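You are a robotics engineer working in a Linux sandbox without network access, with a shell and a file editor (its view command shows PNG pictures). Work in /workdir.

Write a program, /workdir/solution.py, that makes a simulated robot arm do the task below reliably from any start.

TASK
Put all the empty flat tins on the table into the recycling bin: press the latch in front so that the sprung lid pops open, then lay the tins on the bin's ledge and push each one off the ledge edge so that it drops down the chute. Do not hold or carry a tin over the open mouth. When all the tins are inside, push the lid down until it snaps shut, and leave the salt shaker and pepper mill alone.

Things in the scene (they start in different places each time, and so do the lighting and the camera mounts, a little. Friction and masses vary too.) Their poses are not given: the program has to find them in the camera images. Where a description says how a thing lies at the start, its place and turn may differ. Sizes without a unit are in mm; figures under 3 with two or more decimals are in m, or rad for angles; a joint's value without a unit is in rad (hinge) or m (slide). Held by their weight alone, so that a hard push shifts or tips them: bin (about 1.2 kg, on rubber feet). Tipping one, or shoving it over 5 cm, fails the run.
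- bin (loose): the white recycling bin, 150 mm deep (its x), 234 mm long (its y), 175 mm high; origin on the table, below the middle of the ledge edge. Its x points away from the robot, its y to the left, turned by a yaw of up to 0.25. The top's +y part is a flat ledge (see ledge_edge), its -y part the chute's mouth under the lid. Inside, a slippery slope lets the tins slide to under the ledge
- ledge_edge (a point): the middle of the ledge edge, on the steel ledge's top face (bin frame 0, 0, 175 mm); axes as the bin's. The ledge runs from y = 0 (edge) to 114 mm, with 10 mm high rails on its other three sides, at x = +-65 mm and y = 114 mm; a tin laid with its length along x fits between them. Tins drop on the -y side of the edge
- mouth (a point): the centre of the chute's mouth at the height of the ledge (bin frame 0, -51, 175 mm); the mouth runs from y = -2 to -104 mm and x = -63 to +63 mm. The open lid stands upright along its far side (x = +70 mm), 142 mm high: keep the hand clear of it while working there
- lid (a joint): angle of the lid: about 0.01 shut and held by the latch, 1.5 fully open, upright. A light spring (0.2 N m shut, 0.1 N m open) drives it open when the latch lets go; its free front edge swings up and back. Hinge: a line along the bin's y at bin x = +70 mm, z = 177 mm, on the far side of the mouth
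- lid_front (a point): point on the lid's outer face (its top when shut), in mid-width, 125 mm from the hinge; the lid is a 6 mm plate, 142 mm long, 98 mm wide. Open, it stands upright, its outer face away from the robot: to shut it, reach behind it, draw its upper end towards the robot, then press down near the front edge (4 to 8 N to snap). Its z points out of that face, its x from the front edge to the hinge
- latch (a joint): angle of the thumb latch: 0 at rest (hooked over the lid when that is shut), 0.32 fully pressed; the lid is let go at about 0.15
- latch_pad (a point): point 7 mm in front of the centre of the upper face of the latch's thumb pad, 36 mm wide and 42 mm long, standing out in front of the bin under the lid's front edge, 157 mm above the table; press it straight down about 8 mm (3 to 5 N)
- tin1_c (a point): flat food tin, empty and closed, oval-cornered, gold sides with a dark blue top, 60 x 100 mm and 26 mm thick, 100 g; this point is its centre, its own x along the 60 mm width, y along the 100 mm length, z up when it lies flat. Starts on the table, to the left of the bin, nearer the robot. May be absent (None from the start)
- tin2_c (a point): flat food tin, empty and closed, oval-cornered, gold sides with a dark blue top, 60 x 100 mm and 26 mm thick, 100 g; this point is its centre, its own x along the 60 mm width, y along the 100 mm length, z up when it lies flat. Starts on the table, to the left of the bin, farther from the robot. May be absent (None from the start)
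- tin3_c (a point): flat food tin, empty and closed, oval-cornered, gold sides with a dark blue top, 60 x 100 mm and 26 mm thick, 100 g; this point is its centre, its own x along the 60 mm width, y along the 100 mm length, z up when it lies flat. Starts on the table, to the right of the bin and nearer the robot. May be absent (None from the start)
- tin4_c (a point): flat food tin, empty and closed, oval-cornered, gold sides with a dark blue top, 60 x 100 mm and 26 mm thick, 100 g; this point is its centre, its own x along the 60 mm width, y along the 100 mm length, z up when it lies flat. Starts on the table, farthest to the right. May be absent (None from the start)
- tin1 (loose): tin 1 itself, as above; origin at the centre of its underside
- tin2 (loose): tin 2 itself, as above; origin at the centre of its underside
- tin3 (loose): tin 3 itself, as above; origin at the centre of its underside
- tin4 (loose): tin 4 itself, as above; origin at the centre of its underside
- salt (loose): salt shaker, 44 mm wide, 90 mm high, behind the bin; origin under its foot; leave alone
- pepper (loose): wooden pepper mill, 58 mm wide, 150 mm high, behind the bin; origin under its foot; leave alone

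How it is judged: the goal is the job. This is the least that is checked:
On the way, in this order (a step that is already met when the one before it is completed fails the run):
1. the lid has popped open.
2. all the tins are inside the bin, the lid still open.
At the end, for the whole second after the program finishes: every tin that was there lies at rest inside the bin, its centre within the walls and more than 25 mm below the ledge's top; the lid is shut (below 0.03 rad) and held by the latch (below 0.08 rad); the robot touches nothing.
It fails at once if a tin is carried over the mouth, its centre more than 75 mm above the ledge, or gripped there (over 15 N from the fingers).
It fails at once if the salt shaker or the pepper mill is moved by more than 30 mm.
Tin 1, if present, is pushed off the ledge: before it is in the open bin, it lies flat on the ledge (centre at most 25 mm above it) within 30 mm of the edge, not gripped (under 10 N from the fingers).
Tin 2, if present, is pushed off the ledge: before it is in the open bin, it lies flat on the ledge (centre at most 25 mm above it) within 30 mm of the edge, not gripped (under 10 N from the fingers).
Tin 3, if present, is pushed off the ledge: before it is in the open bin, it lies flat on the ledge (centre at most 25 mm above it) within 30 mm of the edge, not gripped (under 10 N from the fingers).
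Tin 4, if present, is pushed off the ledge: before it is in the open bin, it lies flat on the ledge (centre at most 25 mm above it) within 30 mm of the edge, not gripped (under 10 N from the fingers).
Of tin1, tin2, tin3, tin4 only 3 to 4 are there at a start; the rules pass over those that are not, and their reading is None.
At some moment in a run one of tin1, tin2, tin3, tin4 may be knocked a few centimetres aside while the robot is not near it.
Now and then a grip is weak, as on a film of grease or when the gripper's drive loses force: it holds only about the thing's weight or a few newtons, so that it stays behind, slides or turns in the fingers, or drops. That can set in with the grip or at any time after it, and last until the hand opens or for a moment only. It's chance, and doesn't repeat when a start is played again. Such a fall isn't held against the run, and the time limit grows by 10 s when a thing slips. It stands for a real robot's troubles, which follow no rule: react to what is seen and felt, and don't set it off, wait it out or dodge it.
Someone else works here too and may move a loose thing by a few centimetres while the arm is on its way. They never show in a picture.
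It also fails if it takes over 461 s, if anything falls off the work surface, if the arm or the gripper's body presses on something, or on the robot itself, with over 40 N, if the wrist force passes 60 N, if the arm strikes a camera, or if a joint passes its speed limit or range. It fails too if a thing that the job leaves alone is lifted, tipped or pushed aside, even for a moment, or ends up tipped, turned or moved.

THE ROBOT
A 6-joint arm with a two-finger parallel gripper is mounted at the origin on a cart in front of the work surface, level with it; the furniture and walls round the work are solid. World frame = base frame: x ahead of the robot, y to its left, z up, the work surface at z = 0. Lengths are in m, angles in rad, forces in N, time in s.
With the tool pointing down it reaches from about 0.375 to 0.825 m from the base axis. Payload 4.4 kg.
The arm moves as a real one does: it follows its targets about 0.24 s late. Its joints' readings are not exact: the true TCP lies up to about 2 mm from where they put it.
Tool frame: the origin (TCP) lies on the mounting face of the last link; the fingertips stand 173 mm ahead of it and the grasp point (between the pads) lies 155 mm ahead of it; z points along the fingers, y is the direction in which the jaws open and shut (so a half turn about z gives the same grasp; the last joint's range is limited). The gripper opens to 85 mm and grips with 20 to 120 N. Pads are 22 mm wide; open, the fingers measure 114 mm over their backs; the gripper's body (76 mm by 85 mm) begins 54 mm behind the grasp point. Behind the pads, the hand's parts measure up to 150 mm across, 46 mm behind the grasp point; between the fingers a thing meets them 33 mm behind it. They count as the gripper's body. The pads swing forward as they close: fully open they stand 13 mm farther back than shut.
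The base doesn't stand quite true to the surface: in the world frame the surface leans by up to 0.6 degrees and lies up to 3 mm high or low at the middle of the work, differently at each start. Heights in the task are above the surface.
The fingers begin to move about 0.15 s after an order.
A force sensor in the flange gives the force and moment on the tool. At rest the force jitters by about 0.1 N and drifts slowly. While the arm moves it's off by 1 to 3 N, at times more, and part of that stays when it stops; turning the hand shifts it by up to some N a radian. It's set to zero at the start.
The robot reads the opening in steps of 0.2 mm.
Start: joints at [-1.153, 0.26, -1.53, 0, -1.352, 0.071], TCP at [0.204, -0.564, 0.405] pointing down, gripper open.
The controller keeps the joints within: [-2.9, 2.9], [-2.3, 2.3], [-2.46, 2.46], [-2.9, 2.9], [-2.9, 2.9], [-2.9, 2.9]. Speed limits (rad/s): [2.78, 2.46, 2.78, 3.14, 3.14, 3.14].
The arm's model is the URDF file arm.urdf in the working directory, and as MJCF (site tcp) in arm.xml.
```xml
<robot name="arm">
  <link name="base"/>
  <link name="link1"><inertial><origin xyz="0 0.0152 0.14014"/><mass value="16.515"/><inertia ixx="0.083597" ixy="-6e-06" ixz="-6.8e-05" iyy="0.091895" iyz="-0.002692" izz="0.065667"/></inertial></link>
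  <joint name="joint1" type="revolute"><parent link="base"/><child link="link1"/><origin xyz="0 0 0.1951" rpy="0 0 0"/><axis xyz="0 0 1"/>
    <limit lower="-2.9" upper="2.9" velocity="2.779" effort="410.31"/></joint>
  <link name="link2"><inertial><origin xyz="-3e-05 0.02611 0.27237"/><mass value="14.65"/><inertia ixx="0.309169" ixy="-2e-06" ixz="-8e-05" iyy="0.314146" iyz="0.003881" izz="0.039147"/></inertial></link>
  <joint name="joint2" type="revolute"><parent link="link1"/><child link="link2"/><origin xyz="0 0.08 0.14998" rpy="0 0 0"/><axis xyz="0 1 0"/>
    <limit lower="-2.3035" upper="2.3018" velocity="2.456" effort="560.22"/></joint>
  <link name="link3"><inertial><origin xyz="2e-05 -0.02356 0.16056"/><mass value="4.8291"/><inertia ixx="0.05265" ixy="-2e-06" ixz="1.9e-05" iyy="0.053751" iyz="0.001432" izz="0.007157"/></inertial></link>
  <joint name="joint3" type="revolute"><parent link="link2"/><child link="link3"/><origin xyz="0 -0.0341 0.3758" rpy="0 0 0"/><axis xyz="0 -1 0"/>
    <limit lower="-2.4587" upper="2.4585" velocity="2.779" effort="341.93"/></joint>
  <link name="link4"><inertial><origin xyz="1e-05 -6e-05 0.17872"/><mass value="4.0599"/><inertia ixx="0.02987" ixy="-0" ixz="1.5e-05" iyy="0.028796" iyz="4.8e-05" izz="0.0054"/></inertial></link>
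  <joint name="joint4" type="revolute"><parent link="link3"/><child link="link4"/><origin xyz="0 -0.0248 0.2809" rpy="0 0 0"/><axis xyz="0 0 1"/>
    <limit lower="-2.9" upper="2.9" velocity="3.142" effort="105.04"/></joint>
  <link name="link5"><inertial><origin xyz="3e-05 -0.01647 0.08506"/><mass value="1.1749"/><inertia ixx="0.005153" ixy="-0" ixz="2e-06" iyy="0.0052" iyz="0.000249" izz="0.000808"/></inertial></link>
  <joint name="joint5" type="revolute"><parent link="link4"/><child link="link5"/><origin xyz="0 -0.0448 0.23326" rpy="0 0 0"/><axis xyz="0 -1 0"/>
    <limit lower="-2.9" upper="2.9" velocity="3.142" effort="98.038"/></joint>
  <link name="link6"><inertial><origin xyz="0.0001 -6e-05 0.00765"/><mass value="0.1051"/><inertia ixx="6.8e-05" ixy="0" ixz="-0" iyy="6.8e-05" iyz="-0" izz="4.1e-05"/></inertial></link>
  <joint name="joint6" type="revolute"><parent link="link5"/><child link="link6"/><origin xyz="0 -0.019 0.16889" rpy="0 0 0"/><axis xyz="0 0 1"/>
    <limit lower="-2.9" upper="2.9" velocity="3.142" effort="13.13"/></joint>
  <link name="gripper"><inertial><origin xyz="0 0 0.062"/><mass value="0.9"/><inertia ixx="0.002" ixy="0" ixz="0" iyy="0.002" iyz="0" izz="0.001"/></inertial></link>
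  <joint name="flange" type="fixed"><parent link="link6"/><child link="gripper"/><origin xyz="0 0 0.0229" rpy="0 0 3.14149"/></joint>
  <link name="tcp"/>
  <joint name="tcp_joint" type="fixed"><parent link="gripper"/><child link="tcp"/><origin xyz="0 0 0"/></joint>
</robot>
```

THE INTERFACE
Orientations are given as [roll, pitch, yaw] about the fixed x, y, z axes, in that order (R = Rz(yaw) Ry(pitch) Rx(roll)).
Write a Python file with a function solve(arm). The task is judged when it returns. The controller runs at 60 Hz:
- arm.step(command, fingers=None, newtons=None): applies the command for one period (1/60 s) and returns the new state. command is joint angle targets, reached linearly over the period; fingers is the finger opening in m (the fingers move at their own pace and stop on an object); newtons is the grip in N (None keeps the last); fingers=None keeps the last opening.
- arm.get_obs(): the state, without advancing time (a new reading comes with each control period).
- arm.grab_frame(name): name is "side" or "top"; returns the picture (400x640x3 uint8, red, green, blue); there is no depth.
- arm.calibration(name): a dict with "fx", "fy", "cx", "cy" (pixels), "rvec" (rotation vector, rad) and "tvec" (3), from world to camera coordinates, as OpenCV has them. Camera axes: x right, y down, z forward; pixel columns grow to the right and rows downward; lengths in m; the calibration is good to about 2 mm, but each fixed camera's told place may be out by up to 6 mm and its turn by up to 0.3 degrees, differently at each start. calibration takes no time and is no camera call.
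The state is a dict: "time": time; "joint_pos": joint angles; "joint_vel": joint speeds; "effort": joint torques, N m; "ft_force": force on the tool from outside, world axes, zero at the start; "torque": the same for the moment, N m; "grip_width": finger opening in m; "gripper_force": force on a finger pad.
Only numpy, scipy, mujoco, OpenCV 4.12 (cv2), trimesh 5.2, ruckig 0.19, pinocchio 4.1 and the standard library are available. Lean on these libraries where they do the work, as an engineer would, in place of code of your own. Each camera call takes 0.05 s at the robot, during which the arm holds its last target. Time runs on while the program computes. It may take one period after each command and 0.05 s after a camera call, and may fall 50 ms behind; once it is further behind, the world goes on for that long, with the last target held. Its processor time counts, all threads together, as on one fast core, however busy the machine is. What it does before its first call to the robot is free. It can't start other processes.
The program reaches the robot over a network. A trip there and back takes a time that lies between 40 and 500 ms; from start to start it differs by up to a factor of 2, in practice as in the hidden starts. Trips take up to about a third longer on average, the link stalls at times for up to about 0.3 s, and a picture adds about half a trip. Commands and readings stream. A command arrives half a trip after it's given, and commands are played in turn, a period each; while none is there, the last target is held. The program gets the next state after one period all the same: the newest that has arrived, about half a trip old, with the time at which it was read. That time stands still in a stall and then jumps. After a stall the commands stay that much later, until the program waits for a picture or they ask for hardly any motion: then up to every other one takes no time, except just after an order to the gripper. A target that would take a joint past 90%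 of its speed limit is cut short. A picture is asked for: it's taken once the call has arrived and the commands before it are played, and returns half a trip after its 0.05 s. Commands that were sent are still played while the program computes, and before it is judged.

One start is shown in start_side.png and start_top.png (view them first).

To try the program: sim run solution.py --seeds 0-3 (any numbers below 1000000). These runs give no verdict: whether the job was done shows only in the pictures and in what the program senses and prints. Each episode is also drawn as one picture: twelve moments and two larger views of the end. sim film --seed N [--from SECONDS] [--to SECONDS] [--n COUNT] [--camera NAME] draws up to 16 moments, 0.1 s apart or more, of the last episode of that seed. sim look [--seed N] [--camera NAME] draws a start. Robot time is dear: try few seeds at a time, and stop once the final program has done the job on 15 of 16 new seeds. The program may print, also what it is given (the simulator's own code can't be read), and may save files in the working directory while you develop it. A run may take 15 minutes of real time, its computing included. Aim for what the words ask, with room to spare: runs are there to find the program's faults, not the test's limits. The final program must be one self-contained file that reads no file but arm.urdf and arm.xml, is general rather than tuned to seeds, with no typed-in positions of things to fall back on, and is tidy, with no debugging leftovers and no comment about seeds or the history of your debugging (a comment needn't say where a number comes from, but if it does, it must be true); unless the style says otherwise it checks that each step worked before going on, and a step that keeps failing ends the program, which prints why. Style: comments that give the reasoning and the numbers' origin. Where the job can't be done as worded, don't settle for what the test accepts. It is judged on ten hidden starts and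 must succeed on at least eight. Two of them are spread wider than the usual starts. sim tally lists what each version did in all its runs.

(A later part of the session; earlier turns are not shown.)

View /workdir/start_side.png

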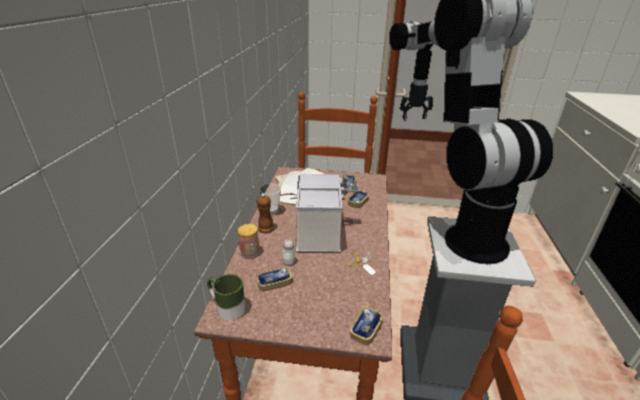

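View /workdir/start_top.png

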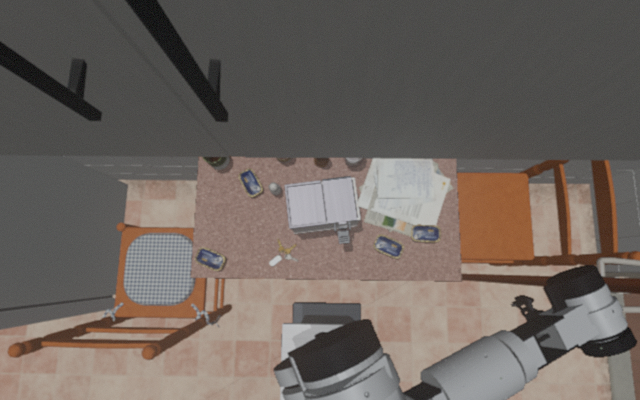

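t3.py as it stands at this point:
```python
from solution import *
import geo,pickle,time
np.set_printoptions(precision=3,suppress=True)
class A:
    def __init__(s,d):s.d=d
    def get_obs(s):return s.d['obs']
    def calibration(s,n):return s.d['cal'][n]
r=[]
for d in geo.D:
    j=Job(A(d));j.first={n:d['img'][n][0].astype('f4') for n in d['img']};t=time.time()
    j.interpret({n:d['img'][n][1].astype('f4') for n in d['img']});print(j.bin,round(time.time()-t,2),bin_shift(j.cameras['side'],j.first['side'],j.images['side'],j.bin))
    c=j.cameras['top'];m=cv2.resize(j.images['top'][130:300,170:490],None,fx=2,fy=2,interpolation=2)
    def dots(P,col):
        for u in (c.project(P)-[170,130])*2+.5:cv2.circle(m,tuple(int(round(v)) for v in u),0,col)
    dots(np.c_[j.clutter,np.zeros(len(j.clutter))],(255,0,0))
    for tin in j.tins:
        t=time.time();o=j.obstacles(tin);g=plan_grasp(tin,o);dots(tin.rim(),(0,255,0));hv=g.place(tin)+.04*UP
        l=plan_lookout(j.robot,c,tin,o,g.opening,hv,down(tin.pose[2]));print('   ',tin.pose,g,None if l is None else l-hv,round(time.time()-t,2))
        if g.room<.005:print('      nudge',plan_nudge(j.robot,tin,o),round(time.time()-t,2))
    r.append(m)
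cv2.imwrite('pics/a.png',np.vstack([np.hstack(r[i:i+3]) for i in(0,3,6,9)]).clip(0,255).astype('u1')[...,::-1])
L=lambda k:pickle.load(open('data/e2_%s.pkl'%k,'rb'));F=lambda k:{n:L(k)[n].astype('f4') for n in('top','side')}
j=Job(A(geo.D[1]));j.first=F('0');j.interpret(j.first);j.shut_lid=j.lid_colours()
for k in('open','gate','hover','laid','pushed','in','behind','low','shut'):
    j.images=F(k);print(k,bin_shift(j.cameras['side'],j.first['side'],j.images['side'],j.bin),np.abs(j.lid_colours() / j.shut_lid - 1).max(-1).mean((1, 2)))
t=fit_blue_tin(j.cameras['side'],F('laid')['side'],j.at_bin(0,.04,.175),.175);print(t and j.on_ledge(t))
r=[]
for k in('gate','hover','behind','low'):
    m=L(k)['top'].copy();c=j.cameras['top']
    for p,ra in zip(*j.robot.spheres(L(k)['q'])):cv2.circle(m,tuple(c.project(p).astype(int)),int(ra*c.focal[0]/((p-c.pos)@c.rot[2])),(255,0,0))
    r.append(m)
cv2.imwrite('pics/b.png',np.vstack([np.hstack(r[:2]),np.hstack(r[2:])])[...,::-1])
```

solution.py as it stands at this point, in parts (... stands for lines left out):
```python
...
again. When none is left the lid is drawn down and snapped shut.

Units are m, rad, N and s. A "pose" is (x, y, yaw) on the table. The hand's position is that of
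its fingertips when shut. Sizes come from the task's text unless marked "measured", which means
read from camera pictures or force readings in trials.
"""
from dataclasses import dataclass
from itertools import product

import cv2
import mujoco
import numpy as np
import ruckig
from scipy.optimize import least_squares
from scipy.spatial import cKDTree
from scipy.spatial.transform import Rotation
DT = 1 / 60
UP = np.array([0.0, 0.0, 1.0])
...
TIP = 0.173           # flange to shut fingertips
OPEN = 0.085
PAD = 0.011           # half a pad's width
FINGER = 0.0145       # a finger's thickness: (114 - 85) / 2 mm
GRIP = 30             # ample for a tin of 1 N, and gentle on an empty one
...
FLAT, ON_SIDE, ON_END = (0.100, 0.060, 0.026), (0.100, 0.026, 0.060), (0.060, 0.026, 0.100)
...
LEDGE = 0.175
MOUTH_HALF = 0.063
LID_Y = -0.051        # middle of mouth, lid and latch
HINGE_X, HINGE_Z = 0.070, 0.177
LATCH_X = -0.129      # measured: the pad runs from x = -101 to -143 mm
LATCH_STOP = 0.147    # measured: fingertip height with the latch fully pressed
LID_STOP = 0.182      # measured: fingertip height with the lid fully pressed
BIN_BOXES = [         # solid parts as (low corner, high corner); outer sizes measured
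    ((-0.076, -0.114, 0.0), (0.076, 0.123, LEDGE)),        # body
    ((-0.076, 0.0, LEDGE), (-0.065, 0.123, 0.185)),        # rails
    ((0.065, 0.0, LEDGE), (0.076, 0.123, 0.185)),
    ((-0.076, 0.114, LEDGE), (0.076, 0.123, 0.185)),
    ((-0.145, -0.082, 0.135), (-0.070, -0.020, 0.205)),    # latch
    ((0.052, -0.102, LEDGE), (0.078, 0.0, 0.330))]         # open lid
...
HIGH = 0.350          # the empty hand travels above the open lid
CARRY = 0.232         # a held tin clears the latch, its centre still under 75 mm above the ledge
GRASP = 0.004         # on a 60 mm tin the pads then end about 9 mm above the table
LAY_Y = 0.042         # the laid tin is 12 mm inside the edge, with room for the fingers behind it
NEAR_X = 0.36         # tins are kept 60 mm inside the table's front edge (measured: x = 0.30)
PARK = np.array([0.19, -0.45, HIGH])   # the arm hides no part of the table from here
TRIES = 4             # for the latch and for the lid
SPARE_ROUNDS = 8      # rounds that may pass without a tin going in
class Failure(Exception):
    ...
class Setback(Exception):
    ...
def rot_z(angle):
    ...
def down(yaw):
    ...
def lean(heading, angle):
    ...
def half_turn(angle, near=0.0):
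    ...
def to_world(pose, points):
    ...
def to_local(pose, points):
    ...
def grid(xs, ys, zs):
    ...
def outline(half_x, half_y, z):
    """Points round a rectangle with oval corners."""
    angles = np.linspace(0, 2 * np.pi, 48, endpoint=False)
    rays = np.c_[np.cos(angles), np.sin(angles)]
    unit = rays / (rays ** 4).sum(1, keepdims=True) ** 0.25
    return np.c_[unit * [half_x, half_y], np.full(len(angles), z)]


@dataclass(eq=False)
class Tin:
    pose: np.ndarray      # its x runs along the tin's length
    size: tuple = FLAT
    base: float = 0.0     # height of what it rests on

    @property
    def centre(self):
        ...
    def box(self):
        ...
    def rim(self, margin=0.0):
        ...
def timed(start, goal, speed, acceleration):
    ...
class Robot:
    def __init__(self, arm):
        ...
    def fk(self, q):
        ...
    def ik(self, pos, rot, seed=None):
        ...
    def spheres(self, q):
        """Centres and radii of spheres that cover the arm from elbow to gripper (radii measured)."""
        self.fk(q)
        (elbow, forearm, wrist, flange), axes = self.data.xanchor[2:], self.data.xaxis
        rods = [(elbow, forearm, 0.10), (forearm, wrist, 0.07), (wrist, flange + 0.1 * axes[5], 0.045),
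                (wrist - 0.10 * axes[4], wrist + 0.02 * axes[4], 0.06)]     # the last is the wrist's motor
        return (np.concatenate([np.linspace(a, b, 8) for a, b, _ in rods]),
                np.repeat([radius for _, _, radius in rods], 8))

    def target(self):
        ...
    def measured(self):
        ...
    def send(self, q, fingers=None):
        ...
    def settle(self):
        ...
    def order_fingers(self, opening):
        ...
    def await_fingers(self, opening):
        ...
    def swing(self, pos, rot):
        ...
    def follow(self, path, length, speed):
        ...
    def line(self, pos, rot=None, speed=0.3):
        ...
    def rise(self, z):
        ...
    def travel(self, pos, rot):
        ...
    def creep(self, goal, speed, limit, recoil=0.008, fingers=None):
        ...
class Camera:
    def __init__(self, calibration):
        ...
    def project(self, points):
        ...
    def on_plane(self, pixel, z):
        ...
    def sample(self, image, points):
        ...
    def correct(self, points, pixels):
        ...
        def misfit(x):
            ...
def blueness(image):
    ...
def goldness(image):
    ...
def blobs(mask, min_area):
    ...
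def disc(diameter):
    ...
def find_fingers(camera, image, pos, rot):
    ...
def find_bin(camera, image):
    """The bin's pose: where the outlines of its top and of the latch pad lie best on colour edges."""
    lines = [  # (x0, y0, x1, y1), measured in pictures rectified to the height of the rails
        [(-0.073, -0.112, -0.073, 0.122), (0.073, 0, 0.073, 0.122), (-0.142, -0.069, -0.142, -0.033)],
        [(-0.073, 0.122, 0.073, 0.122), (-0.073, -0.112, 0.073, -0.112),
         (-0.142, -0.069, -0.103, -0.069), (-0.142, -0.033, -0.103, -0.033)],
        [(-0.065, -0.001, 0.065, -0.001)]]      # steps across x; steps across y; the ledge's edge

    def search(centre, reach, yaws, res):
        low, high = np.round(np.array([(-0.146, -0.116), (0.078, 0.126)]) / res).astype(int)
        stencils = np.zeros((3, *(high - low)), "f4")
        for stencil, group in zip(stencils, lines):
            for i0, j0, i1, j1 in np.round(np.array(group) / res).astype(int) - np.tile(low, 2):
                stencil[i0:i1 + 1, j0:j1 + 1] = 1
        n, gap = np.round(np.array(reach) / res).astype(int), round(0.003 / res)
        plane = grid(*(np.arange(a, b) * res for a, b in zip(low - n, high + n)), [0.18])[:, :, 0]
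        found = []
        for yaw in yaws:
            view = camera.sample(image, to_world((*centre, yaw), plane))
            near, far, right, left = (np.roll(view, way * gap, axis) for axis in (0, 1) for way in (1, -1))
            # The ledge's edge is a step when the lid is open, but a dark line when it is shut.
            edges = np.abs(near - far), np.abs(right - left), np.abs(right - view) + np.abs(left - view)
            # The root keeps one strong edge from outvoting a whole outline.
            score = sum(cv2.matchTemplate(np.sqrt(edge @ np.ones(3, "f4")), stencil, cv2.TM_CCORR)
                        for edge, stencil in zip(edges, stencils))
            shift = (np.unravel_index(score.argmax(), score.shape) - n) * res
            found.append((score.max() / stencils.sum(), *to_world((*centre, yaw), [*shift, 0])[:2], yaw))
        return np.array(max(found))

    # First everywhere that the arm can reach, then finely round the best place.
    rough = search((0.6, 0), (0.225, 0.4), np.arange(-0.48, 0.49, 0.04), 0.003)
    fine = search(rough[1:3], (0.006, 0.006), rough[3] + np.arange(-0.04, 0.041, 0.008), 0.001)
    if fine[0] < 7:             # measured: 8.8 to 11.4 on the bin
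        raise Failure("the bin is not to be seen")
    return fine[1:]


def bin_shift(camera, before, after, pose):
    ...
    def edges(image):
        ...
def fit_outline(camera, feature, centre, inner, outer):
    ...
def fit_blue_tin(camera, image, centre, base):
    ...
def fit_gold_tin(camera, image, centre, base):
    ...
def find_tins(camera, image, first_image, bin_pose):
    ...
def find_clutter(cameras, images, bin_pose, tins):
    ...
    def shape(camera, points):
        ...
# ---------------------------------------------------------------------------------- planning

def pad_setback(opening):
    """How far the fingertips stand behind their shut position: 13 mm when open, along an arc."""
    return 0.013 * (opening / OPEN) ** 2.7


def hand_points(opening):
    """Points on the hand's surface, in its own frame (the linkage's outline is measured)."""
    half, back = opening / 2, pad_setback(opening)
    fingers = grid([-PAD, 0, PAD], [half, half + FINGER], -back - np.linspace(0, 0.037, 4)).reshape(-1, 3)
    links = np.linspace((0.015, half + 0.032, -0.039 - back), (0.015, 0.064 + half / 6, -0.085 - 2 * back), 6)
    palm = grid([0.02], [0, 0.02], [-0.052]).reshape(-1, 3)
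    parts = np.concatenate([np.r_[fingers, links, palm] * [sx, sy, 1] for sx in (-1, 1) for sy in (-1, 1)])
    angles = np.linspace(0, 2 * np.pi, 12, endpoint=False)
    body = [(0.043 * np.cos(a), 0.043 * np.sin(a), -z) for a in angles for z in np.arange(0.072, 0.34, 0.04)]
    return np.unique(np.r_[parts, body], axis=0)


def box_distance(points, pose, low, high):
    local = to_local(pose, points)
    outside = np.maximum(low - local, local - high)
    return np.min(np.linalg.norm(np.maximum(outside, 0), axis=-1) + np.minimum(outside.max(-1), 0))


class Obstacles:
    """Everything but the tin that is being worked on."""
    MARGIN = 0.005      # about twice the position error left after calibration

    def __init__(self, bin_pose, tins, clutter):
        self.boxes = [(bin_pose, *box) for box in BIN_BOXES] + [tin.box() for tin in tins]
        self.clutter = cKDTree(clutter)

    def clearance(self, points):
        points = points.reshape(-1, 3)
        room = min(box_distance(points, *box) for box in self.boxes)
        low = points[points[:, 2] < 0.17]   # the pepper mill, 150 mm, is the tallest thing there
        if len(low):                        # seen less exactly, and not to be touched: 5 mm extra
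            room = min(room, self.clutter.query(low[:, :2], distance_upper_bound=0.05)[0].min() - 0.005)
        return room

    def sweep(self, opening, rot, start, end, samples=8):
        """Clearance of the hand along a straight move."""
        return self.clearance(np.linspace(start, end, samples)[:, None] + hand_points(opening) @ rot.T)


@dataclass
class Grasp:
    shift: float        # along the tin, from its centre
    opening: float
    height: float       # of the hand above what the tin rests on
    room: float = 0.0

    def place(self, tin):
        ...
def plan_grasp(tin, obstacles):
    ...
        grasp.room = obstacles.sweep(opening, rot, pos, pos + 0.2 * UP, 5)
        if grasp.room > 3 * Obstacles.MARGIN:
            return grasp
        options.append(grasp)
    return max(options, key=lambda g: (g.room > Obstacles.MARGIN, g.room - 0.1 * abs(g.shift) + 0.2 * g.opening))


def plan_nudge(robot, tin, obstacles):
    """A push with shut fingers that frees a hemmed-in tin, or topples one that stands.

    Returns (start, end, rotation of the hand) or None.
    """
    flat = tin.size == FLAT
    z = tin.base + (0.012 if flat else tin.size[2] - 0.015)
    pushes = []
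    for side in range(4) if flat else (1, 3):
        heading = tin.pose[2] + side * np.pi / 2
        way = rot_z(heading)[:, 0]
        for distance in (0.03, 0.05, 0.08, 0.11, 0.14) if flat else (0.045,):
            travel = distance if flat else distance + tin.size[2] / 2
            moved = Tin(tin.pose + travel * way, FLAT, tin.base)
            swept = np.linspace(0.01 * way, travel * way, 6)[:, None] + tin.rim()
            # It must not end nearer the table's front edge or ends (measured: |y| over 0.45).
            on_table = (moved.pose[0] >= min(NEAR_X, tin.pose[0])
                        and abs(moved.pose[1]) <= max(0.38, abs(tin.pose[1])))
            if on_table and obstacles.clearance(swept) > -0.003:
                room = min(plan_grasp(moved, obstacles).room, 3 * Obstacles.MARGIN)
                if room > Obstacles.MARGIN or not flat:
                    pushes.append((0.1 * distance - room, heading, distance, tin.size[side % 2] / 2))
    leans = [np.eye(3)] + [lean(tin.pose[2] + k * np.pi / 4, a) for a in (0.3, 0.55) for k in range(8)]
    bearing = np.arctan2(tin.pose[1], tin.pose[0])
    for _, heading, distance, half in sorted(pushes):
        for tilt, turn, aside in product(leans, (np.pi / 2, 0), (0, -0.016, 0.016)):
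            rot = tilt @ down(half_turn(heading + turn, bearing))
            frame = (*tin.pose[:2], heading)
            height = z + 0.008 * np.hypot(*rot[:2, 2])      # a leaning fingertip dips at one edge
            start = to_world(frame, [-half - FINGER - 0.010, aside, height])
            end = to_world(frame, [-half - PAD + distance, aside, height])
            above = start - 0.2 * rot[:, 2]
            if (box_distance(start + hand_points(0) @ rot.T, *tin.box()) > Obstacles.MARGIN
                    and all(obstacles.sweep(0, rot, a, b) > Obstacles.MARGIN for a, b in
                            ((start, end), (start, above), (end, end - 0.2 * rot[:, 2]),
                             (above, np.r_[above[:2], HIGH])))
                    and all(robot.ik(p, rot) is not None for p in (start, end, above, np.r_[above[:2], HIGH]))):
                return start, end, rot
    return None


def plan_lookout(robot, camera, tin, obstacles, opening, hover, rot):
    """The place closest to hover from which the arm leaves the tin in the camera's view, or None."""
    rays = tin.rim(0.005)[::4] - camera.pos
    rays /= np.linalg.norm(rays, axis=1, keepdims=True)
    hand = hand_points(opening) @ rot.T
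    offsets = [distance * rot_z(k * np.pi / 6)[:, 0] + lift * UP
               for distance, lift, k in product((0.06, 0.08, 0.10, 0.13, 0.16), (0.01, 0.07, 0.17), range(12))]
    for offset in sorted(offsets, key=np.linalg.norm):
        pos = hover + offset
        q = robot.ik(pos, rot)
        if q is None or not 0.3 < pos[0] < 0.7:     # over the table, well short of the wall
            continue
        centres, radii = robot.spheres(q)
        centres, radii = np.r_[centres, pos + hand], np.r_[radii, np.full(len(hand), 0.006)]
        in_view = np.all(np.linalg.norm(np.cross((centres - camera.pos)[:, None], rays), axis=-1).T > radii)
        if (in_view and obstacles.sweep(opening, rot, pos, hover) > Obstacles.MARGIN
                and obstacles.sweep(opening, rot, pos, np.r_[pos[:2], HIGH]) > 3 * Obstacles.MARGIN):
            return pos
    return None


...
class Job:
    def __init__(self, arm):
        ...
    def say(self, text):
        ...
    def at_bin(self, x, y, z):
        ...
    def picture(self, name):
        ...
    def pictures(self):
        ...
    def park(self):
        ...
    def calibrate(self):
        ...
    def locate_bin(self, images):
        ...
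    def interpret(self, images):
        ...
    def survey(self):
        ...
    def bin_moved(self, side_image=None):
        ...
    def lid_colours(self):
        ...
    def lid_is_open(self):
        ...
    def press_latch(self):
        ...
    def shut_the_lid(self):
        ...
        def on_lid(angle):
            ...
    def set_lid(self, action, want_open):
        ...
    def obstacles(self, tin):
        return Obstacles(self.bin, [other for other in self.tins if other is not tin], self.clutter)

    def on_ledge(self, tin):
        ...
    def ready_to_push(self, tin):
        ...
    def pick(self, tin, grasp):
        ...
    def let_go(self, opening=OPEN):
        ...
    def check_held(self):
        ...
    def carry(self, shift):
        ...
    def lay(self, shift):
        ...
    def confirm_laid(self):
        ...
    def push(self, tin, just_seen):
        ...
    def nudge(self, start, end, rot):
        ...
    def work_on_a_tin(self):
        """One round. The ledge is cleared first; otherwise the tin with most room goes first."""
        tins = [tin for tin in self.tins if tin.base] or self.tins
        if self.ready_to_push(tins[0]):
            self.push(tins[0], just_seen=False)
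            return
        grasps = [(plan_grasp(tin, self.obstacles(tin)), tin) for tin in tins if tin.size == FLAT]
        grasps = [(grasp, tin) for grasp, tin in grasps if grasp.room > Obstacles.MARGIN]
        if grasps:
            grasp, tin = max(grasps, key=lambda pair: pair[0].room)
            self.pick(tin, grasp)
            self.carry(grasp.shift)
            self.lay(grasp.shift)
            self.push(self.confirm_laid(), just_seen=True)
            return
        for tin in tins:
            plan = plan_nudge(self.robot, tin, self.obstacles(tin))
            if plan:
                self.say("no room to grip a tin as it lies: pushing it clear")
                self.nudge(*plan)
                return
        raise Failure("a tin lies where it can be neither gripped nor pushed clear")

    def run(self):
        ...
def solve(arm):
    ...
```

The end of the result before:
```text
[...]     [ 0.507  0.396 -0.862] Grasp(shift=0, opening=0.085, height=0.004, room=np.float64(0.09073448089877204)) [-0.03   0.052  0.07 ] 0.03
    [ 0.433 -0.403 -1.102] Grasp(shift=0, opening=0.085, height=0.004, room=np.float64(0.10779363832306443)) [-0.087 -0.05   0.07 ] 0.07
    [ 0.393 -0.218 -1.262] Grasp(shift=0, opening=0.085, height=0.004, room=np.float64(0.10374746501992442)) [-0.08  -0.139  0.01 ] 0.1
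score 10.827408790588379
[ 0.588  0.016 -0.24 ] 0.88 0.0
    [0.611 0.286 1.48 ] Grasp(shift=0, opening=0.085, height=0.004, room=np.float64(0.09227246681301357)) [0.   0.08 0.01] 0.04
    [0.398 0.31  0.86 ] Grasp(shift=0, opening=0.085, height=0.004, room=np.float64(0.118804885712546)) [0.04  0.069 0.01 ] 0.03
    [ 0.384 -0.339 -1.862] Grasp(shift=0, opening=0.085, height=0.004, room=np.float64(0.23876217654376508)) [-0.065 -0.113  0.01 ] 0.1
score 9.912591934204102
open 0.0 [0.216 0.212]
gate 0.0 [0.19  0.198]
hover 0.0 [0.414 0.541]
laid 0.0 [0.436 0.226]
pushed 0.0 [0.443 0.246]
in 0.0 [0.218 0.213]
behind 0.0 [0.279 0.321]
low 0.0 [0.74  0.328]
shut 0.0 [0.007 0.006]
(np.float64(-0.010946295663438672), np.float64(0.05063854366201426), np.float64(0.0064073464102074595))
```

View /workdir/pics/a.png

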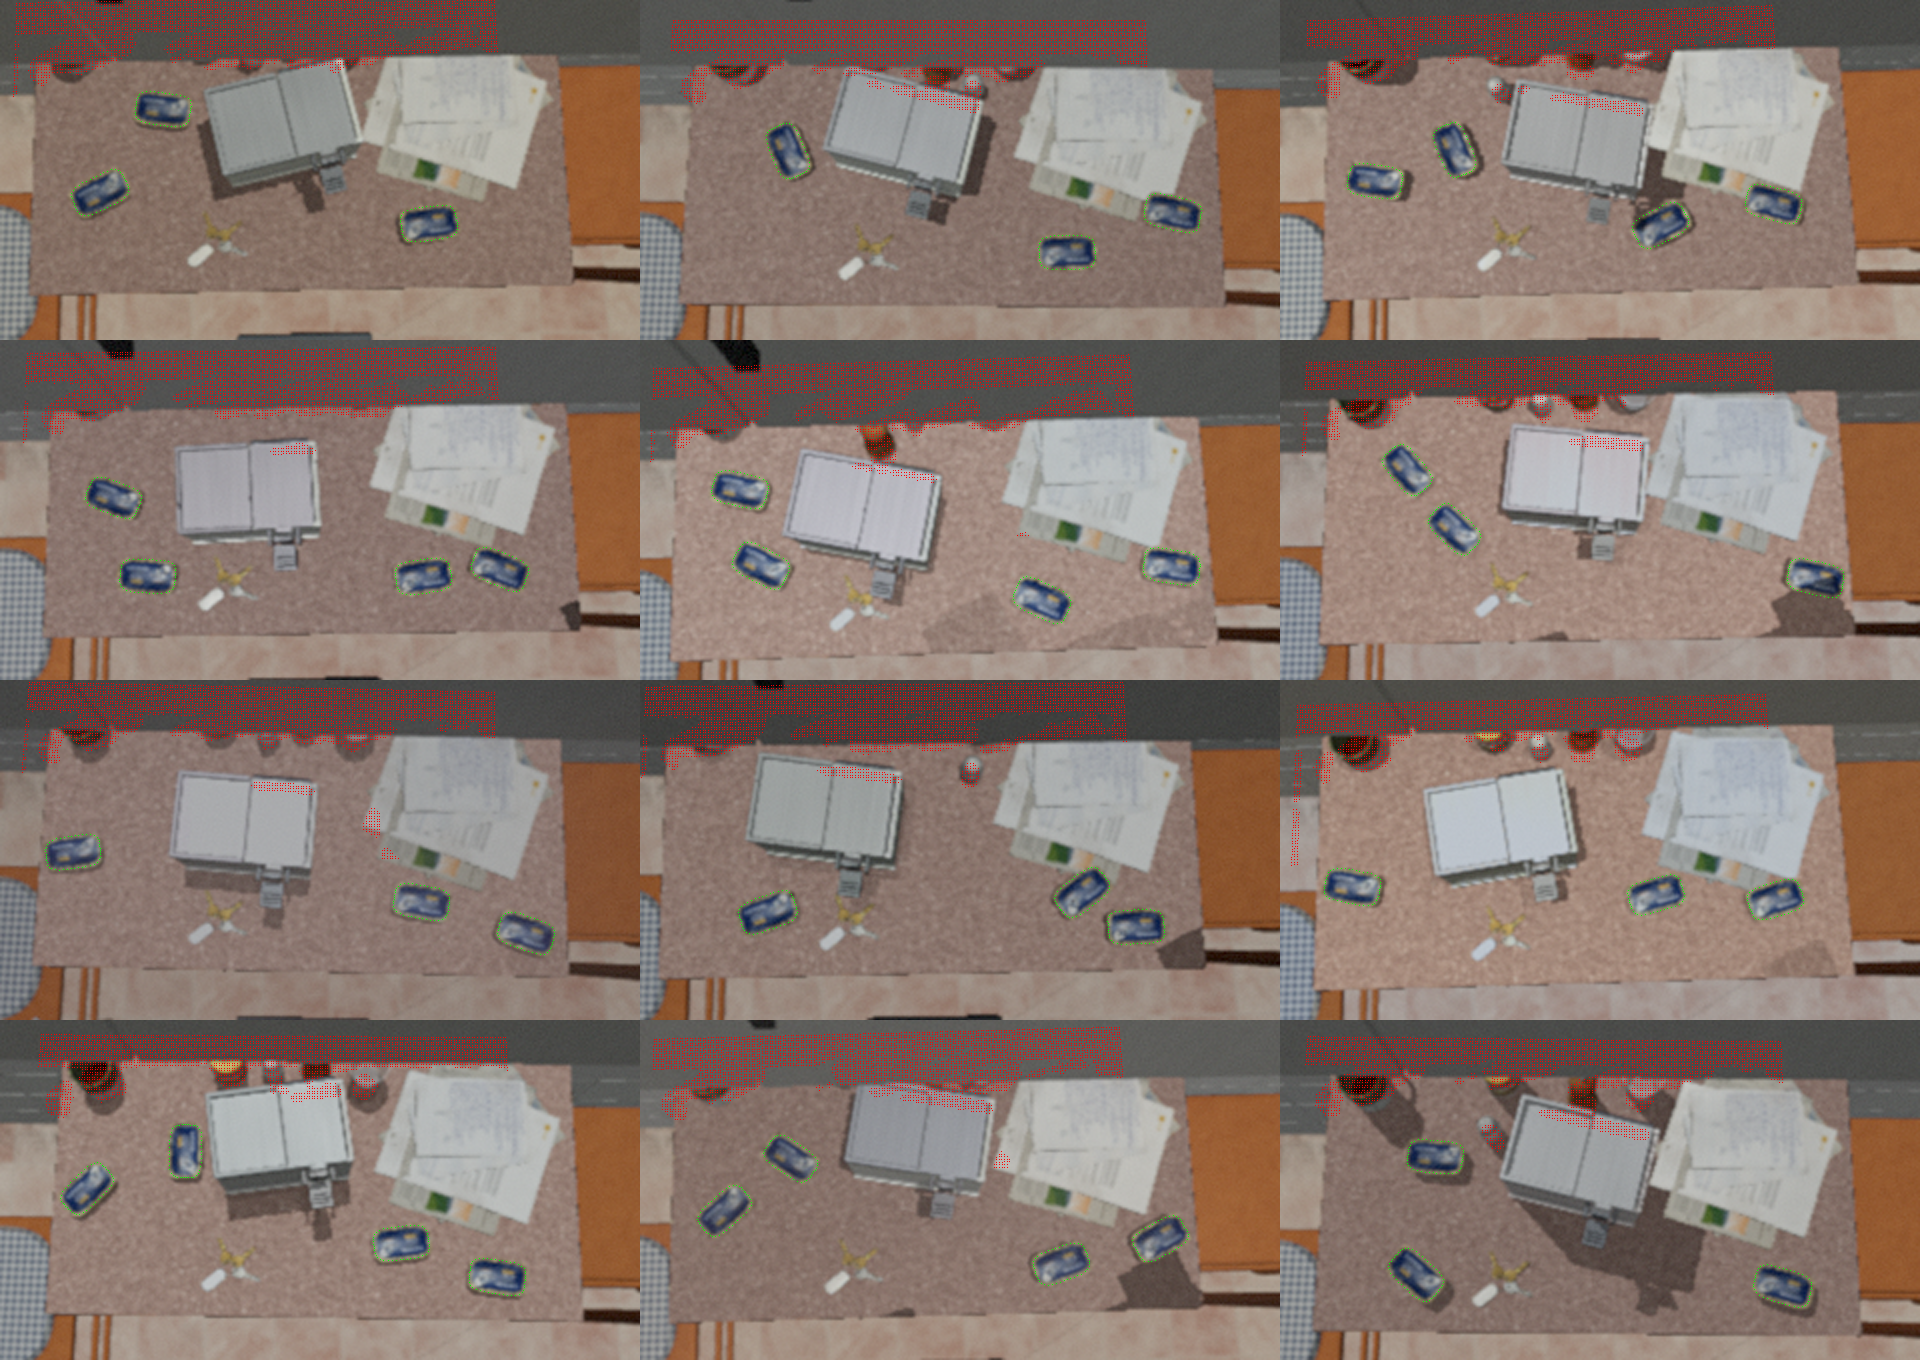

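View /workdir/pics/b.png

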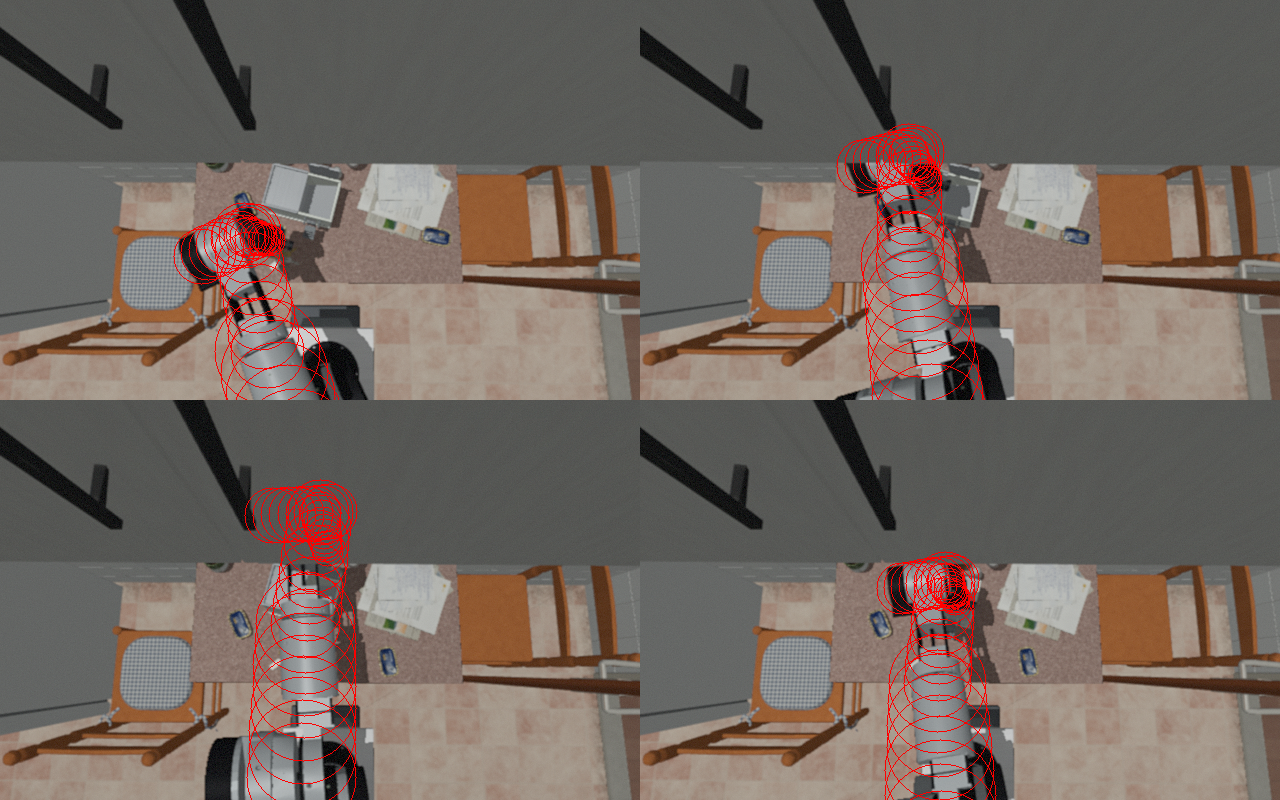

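```bash
cd /workdir; cat > ed.py <<'E'
s=open('/workdir/solution.py').read()
def rep(a,b):
    global s
    assert s.count(a)==1,(s.count(a),a)
    s=s.replace(a,b)
def between(a,b,new):
    global s
    i=s.index(a);j=s.index(b,i);s=s[:i]+new+s[j:]
def save():open('/workdir/solution.py','w').write(s)
E
python - <<'E'
from ed import *
rep("""    outside = np.maximum(low - local, local - high)
    return np.min(np.linalg.norm(np.maximum(outside, 0), axis=-1) + np.minimum(outside.max(-1), 0))""","""    outside = np.maximum(low - local, local - high)
    return np.linalg.norm(np.maximum(outside, 0), axis=-1) + np.minimum(outside.max(-1), 0)""")
rep("def box_distance(points, pose, low, high):\n",'def box_distance(points, pose, low, high):\n    """Each point\'s distance from a box, negative inside."""\n')
rep("    def __init__(self, bin_pose, tins, clutter):\n","    def __init__(self, robot, bin_pose, tins, clutter):\n        self.robot = robot\n")
rep("room = min(box_distance(points, *box) for box","room = min(box_distance(points, *box).min() for box")
between('        """Clearance of the hand along','@dataclass\nclass Grasp','''        """Clearance of hand and arm along a straight move; negative if it is out of reach."""
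        room = self.clearance(np.linspace(start, end, samples)[:, None] + hand_points(opening) @ rot.T)
        for pos in (start, end) if room > 0 else ():
            q = self.robot.ik(pos, rot)
            if q is None:
                return -1.0
            centres, radii = self.robot.spheres(q)      # the wrist's motor can come near the open lid
            room = min(room, *((box_distance(centres, *box) - radii).min() for box in self.boxes))
        return room


''')
rep("def plan_nudge(robot, tin, obstacles)","def plan_nudge(tin, obstacles)")
rep("plan_nudge(self.robot, tin","plan_nudge(tin")
rep("*tin.box()) > Obstacles.MARGIN","*tin.box()).min() > Obstacles.MARGIN")
rep("""(above, np.r_[above[:2], HIGH])))
                    and all(robot.ik(p, rot) is not None for p in (start, end, above, np.r_[above[:2], HIGH]))):""","""(above, np.r_[above[:2], HIGH])))):""")
rep("Obstacles(self.bin, [other","Obstacles(self.robot, self.bin, [other")
rep("(wrist, flange + 0.1 * axes[5], 0.045)","(wrist, flange, 0.045)")
rep("from elbow to gripper","from elbow to flange")
rep("def hand_points(opening):","@cache\ndef hand_points(opening):")
rep("from itertools import product","from functools import cache\nfrom itertools import product")
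rep("centres, radii = np.r_[centres, pos + hand], np.r_[radii, np.full(len(hand), 0.006)]","centres, radii = np.r_[centres, pos + hand], np.r_[radii, np.full(len(hand), 0.008)]")
rep("8.8 to 11.4 on the bin","over 9 on the bin")
save()
E
sed -i 's/plan_nudge(j.robot,/plan_nudge(/' t3.py; python t3.py | grep -A3 -E "nudge|None" | cut -c1-150; time sim run dev.py --seeds 0,2,9
```

```text
    [0.615 0.25  0.   ] Grasp(shift=-0.024, opening=0.076, height=0.004, room=np.float64(-0.0060956609399255846)) None 0.26
      nudge (array([0.69 , 0.25 , 0.012]), array([0.596, 0.25 , 0.012]), array([[ 0.,  1.,  0.],
       [ 1., -0.,  0.],
       [ 0.,  0., -1.]])) 0.87
    [ 0.543  0.429 -0.762] Grasp(shift=0, opening=0.085, height=0.004, room=np.float64(0.10969596090254943)) [-0.04   0.069  0.01 ] 0.02
seed 0: ran (221.02 s, 3.8 s of it while the program computed)
  peaks (forces smoothed over 0.04 s; joint_speed as a share of its limit): {'wrist_N': 30.58, 'joint_speed': 0.43}; upsets: ['tin2 knocked at 49.5 s']
  printed:
    /workdir/data/r53194
      14.9 s  top camera: fingers seen 3 times
      14.9 s  side camera: fingers seen 2 times
             calibrate [array([ 0.229, -1.616]), array([-0.223,  2.244])]
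      18.2 s  bin at [ 0.601  0.086 -0.24 ], 3 tins
             creep 31.8 0.1509
             lid_is_open [0.219 0.237][ 0.6    0.087 -0.248]
      36.5 s  the lid is open
             pick 56.0 [ 0.399 -0.194 -1.542] (0.1, 0.06, 0.026) sh 0.000 room 0.115
             creep 74.4 0.1817
             fit_blue_tin [-0.002  0.05   0.006]
      89.4 s  2 tins left
             pick 108.8 [ 0.47  -0.386 -1.782] (0.1, 0.06, 0.026) sh 0.000 room 0.220
             creep 128.0 0.1822
             fit_blue_tin [-0.003  0.05   0.006]
     142.8 s  1 tins left
             pick 163.0 [0.512 0.323 0.4  ] (0.1, 0.06, 0.026) sh 0.000 room 0.036
             creep 180.8 0.1783
             fit_blue_tin [-0.005  0.049  0.038]
     195.8 s  0 tins left
             creep 214.0 0.1815
             lid_is_open [0.009 0.007][ 0.601  0.086 -0.24 ]
     218.6 s  the lid is shut
     218.6 s  done
seed 2: ran (280.56 s, 5.36 s of it while the program computed)
  peaks (forces smoothed over 0.04 s; joint_speed as a share of its limit): {'wrist_N': 31.9, 'joint_speed': 0.43}; upsets: ['tin4 knocked at 84.9 s', 'tin1 was moved 19 mm at 92.9 s']
  printed:
    /workdir/data/r23848
      13.4 s  top camera: fingers seen 3 times
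      13.4 s  side camera: fingers seen 2 times
             calibrate [array([-0.447, -1.85 ]), array([-2.285,  2.553])]
      16.6 s  bin at [ 0.568  0.015 -0.208], 4 tins
             creep 31.8 0.1464
             lid_is_open [0.283 0.122][ 0.568  0.015 -0.208]
      36.2 s  the lid is open
             pick 55.3 [ 0.456 -0.33  -1.862] (0.1, 0.06, 0.026) sh 0.000 room 0.100
             creep 72.9 0.1827
             fit_blue_tin [0.    0.046 0.026]
      88.5 s  3 tins left
      94.0 s  the tin was moved
      99.8 s  3 tins left
             pick 119.4 [0.536 0.389 1.4  ] (0.1, 0.06, 0.026) sh 0.000 room 0.069
             creep 137.5 0.1775
             fit_blue_tin [-0.001  0.046  0.006]
     152.7 s  2 tins left
             pick 172.3 [0.573 0.253 0.4  ] (0.1, 0.06, 0.026) sh 0.000 room 0.041
             creep 189.1 0.1787
             fit_blue_tin [0.    0.046 0.026]
     204.4 s  1 tins left
             pick 224.8 [ 0.423 -0.124 -1.122] (0.1, 0.06, 0.026) sh 0.024 room 0.015
             creep 241.9 0.1816
             fit_blue_tin [0.    0.046 0.006]
     257.0 s  0 tins left
             creep 274.2 0.1821
             lid_is_open [0.009 0.007][ 0.568  0.015 -0.208]
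     278.4 s  the lid is shut
     278.4 s  done
seed 9: ran (384.74 s, 8.25 s of it while the program computed)
  peaks (forces smoothed over 0.04 s; joint_speed as a share of its limit): {'wrist_N': 29.73, 'joint_speed': 0.43}; upsets: ['tin4 knocked at 40.5 s', 'tin1 was moved 22 mm at 40.9 s']
  printed:
    /workdir/data/r59253
      13.3 s  top camera: fingers seen 3 times
      13.3 s  side camera: fingers seen 2 times
             calibrate [array([-0.313, -2.583]), array([-1.955,  2.758])]
      16.4 s  bin at [0.62  0.064 0.128], 4 tins
             creep 32.0 0.1471
             lid_is_open [0.42  0.379][0.62  0.065 0.128]
      36.3 s  the lid is open
      42.0 s  the tin was moved
      47.8 s  4 tins left
             pick 67.3 [ 0.515  0.417 -0.782] (0.1, 0.06, 0.026) sh 0.000 room 0.112
             creep 83.9 0.1799
             fit_blue_tin [-0.001  0.053  0.012]
      88.1 s  the tin is not seen lying square on the ledge
      92.7 s  4 tins left
     113.2 s  3 tins left
             pick 131.8 [ 0.323 -0.278 -1.702] (0.1, 0.06, 0.026) sh 0.000 room 0.078
             creep 150.4 0.1763
             fit_blue_tin [0.    0.053 0.032]
     153.2 s  the tin is not seen lying square on the ledge
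     157.7 s  3 tins left
     178.3 s  2 tins left
             pick 197.5 [ 0.44  -0.15  -1.442] (0.1, 0.06, 0.026) sh 0.000 room 0.078
             creep 215.5 0.1775
             fit_blue_tin [0.001 0.053 0.032]
     219.8 s  the tin is not seen lying square on the ledge
     224.4 s  2 tins left
     244.8 s  1 tins left
     244.8 s  no room to grip a tin as it lies: pushing it clear
             creep 266.2 0.0134
     272.1 s  1 tins left
             pick 291.3 [0.505 0.248 0.02 ] (0.1, 0.06, 0.026) sh -0.012 room 0.019
     291.3 s  the tin slipped from the fingers
     297.2 s  1 tins left
             pick 316.4 [0.501 0.245 0.02 ] (0.1, 0.06, 0.026) sh -0.012 room 0.024
             creep 332.9 0.1793
             fit_blue_tin [0.001 0.053 0.032]
     335.6 s  the tin is not seen lying square on the ledge
     340.1 s  1 tins left
     360.4 s  0 tins left
             creep 378.1 0.1814
             lid_is_open [0.008 0.005][0.62  0.065 0.136]
     382.6 s  the lid is shut
     382.6 s  done
seed 0 drawn, picture: /workdir/pics/film_18_0.png
seed 2 drawn, picture: /workdir/pics/film_18_2.png
seed 9 drawn, picture: /workdir/pics/film_18_9.png
3 run

real	10m46.081s
user	0m0.033s
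sys	0m0.014s
```

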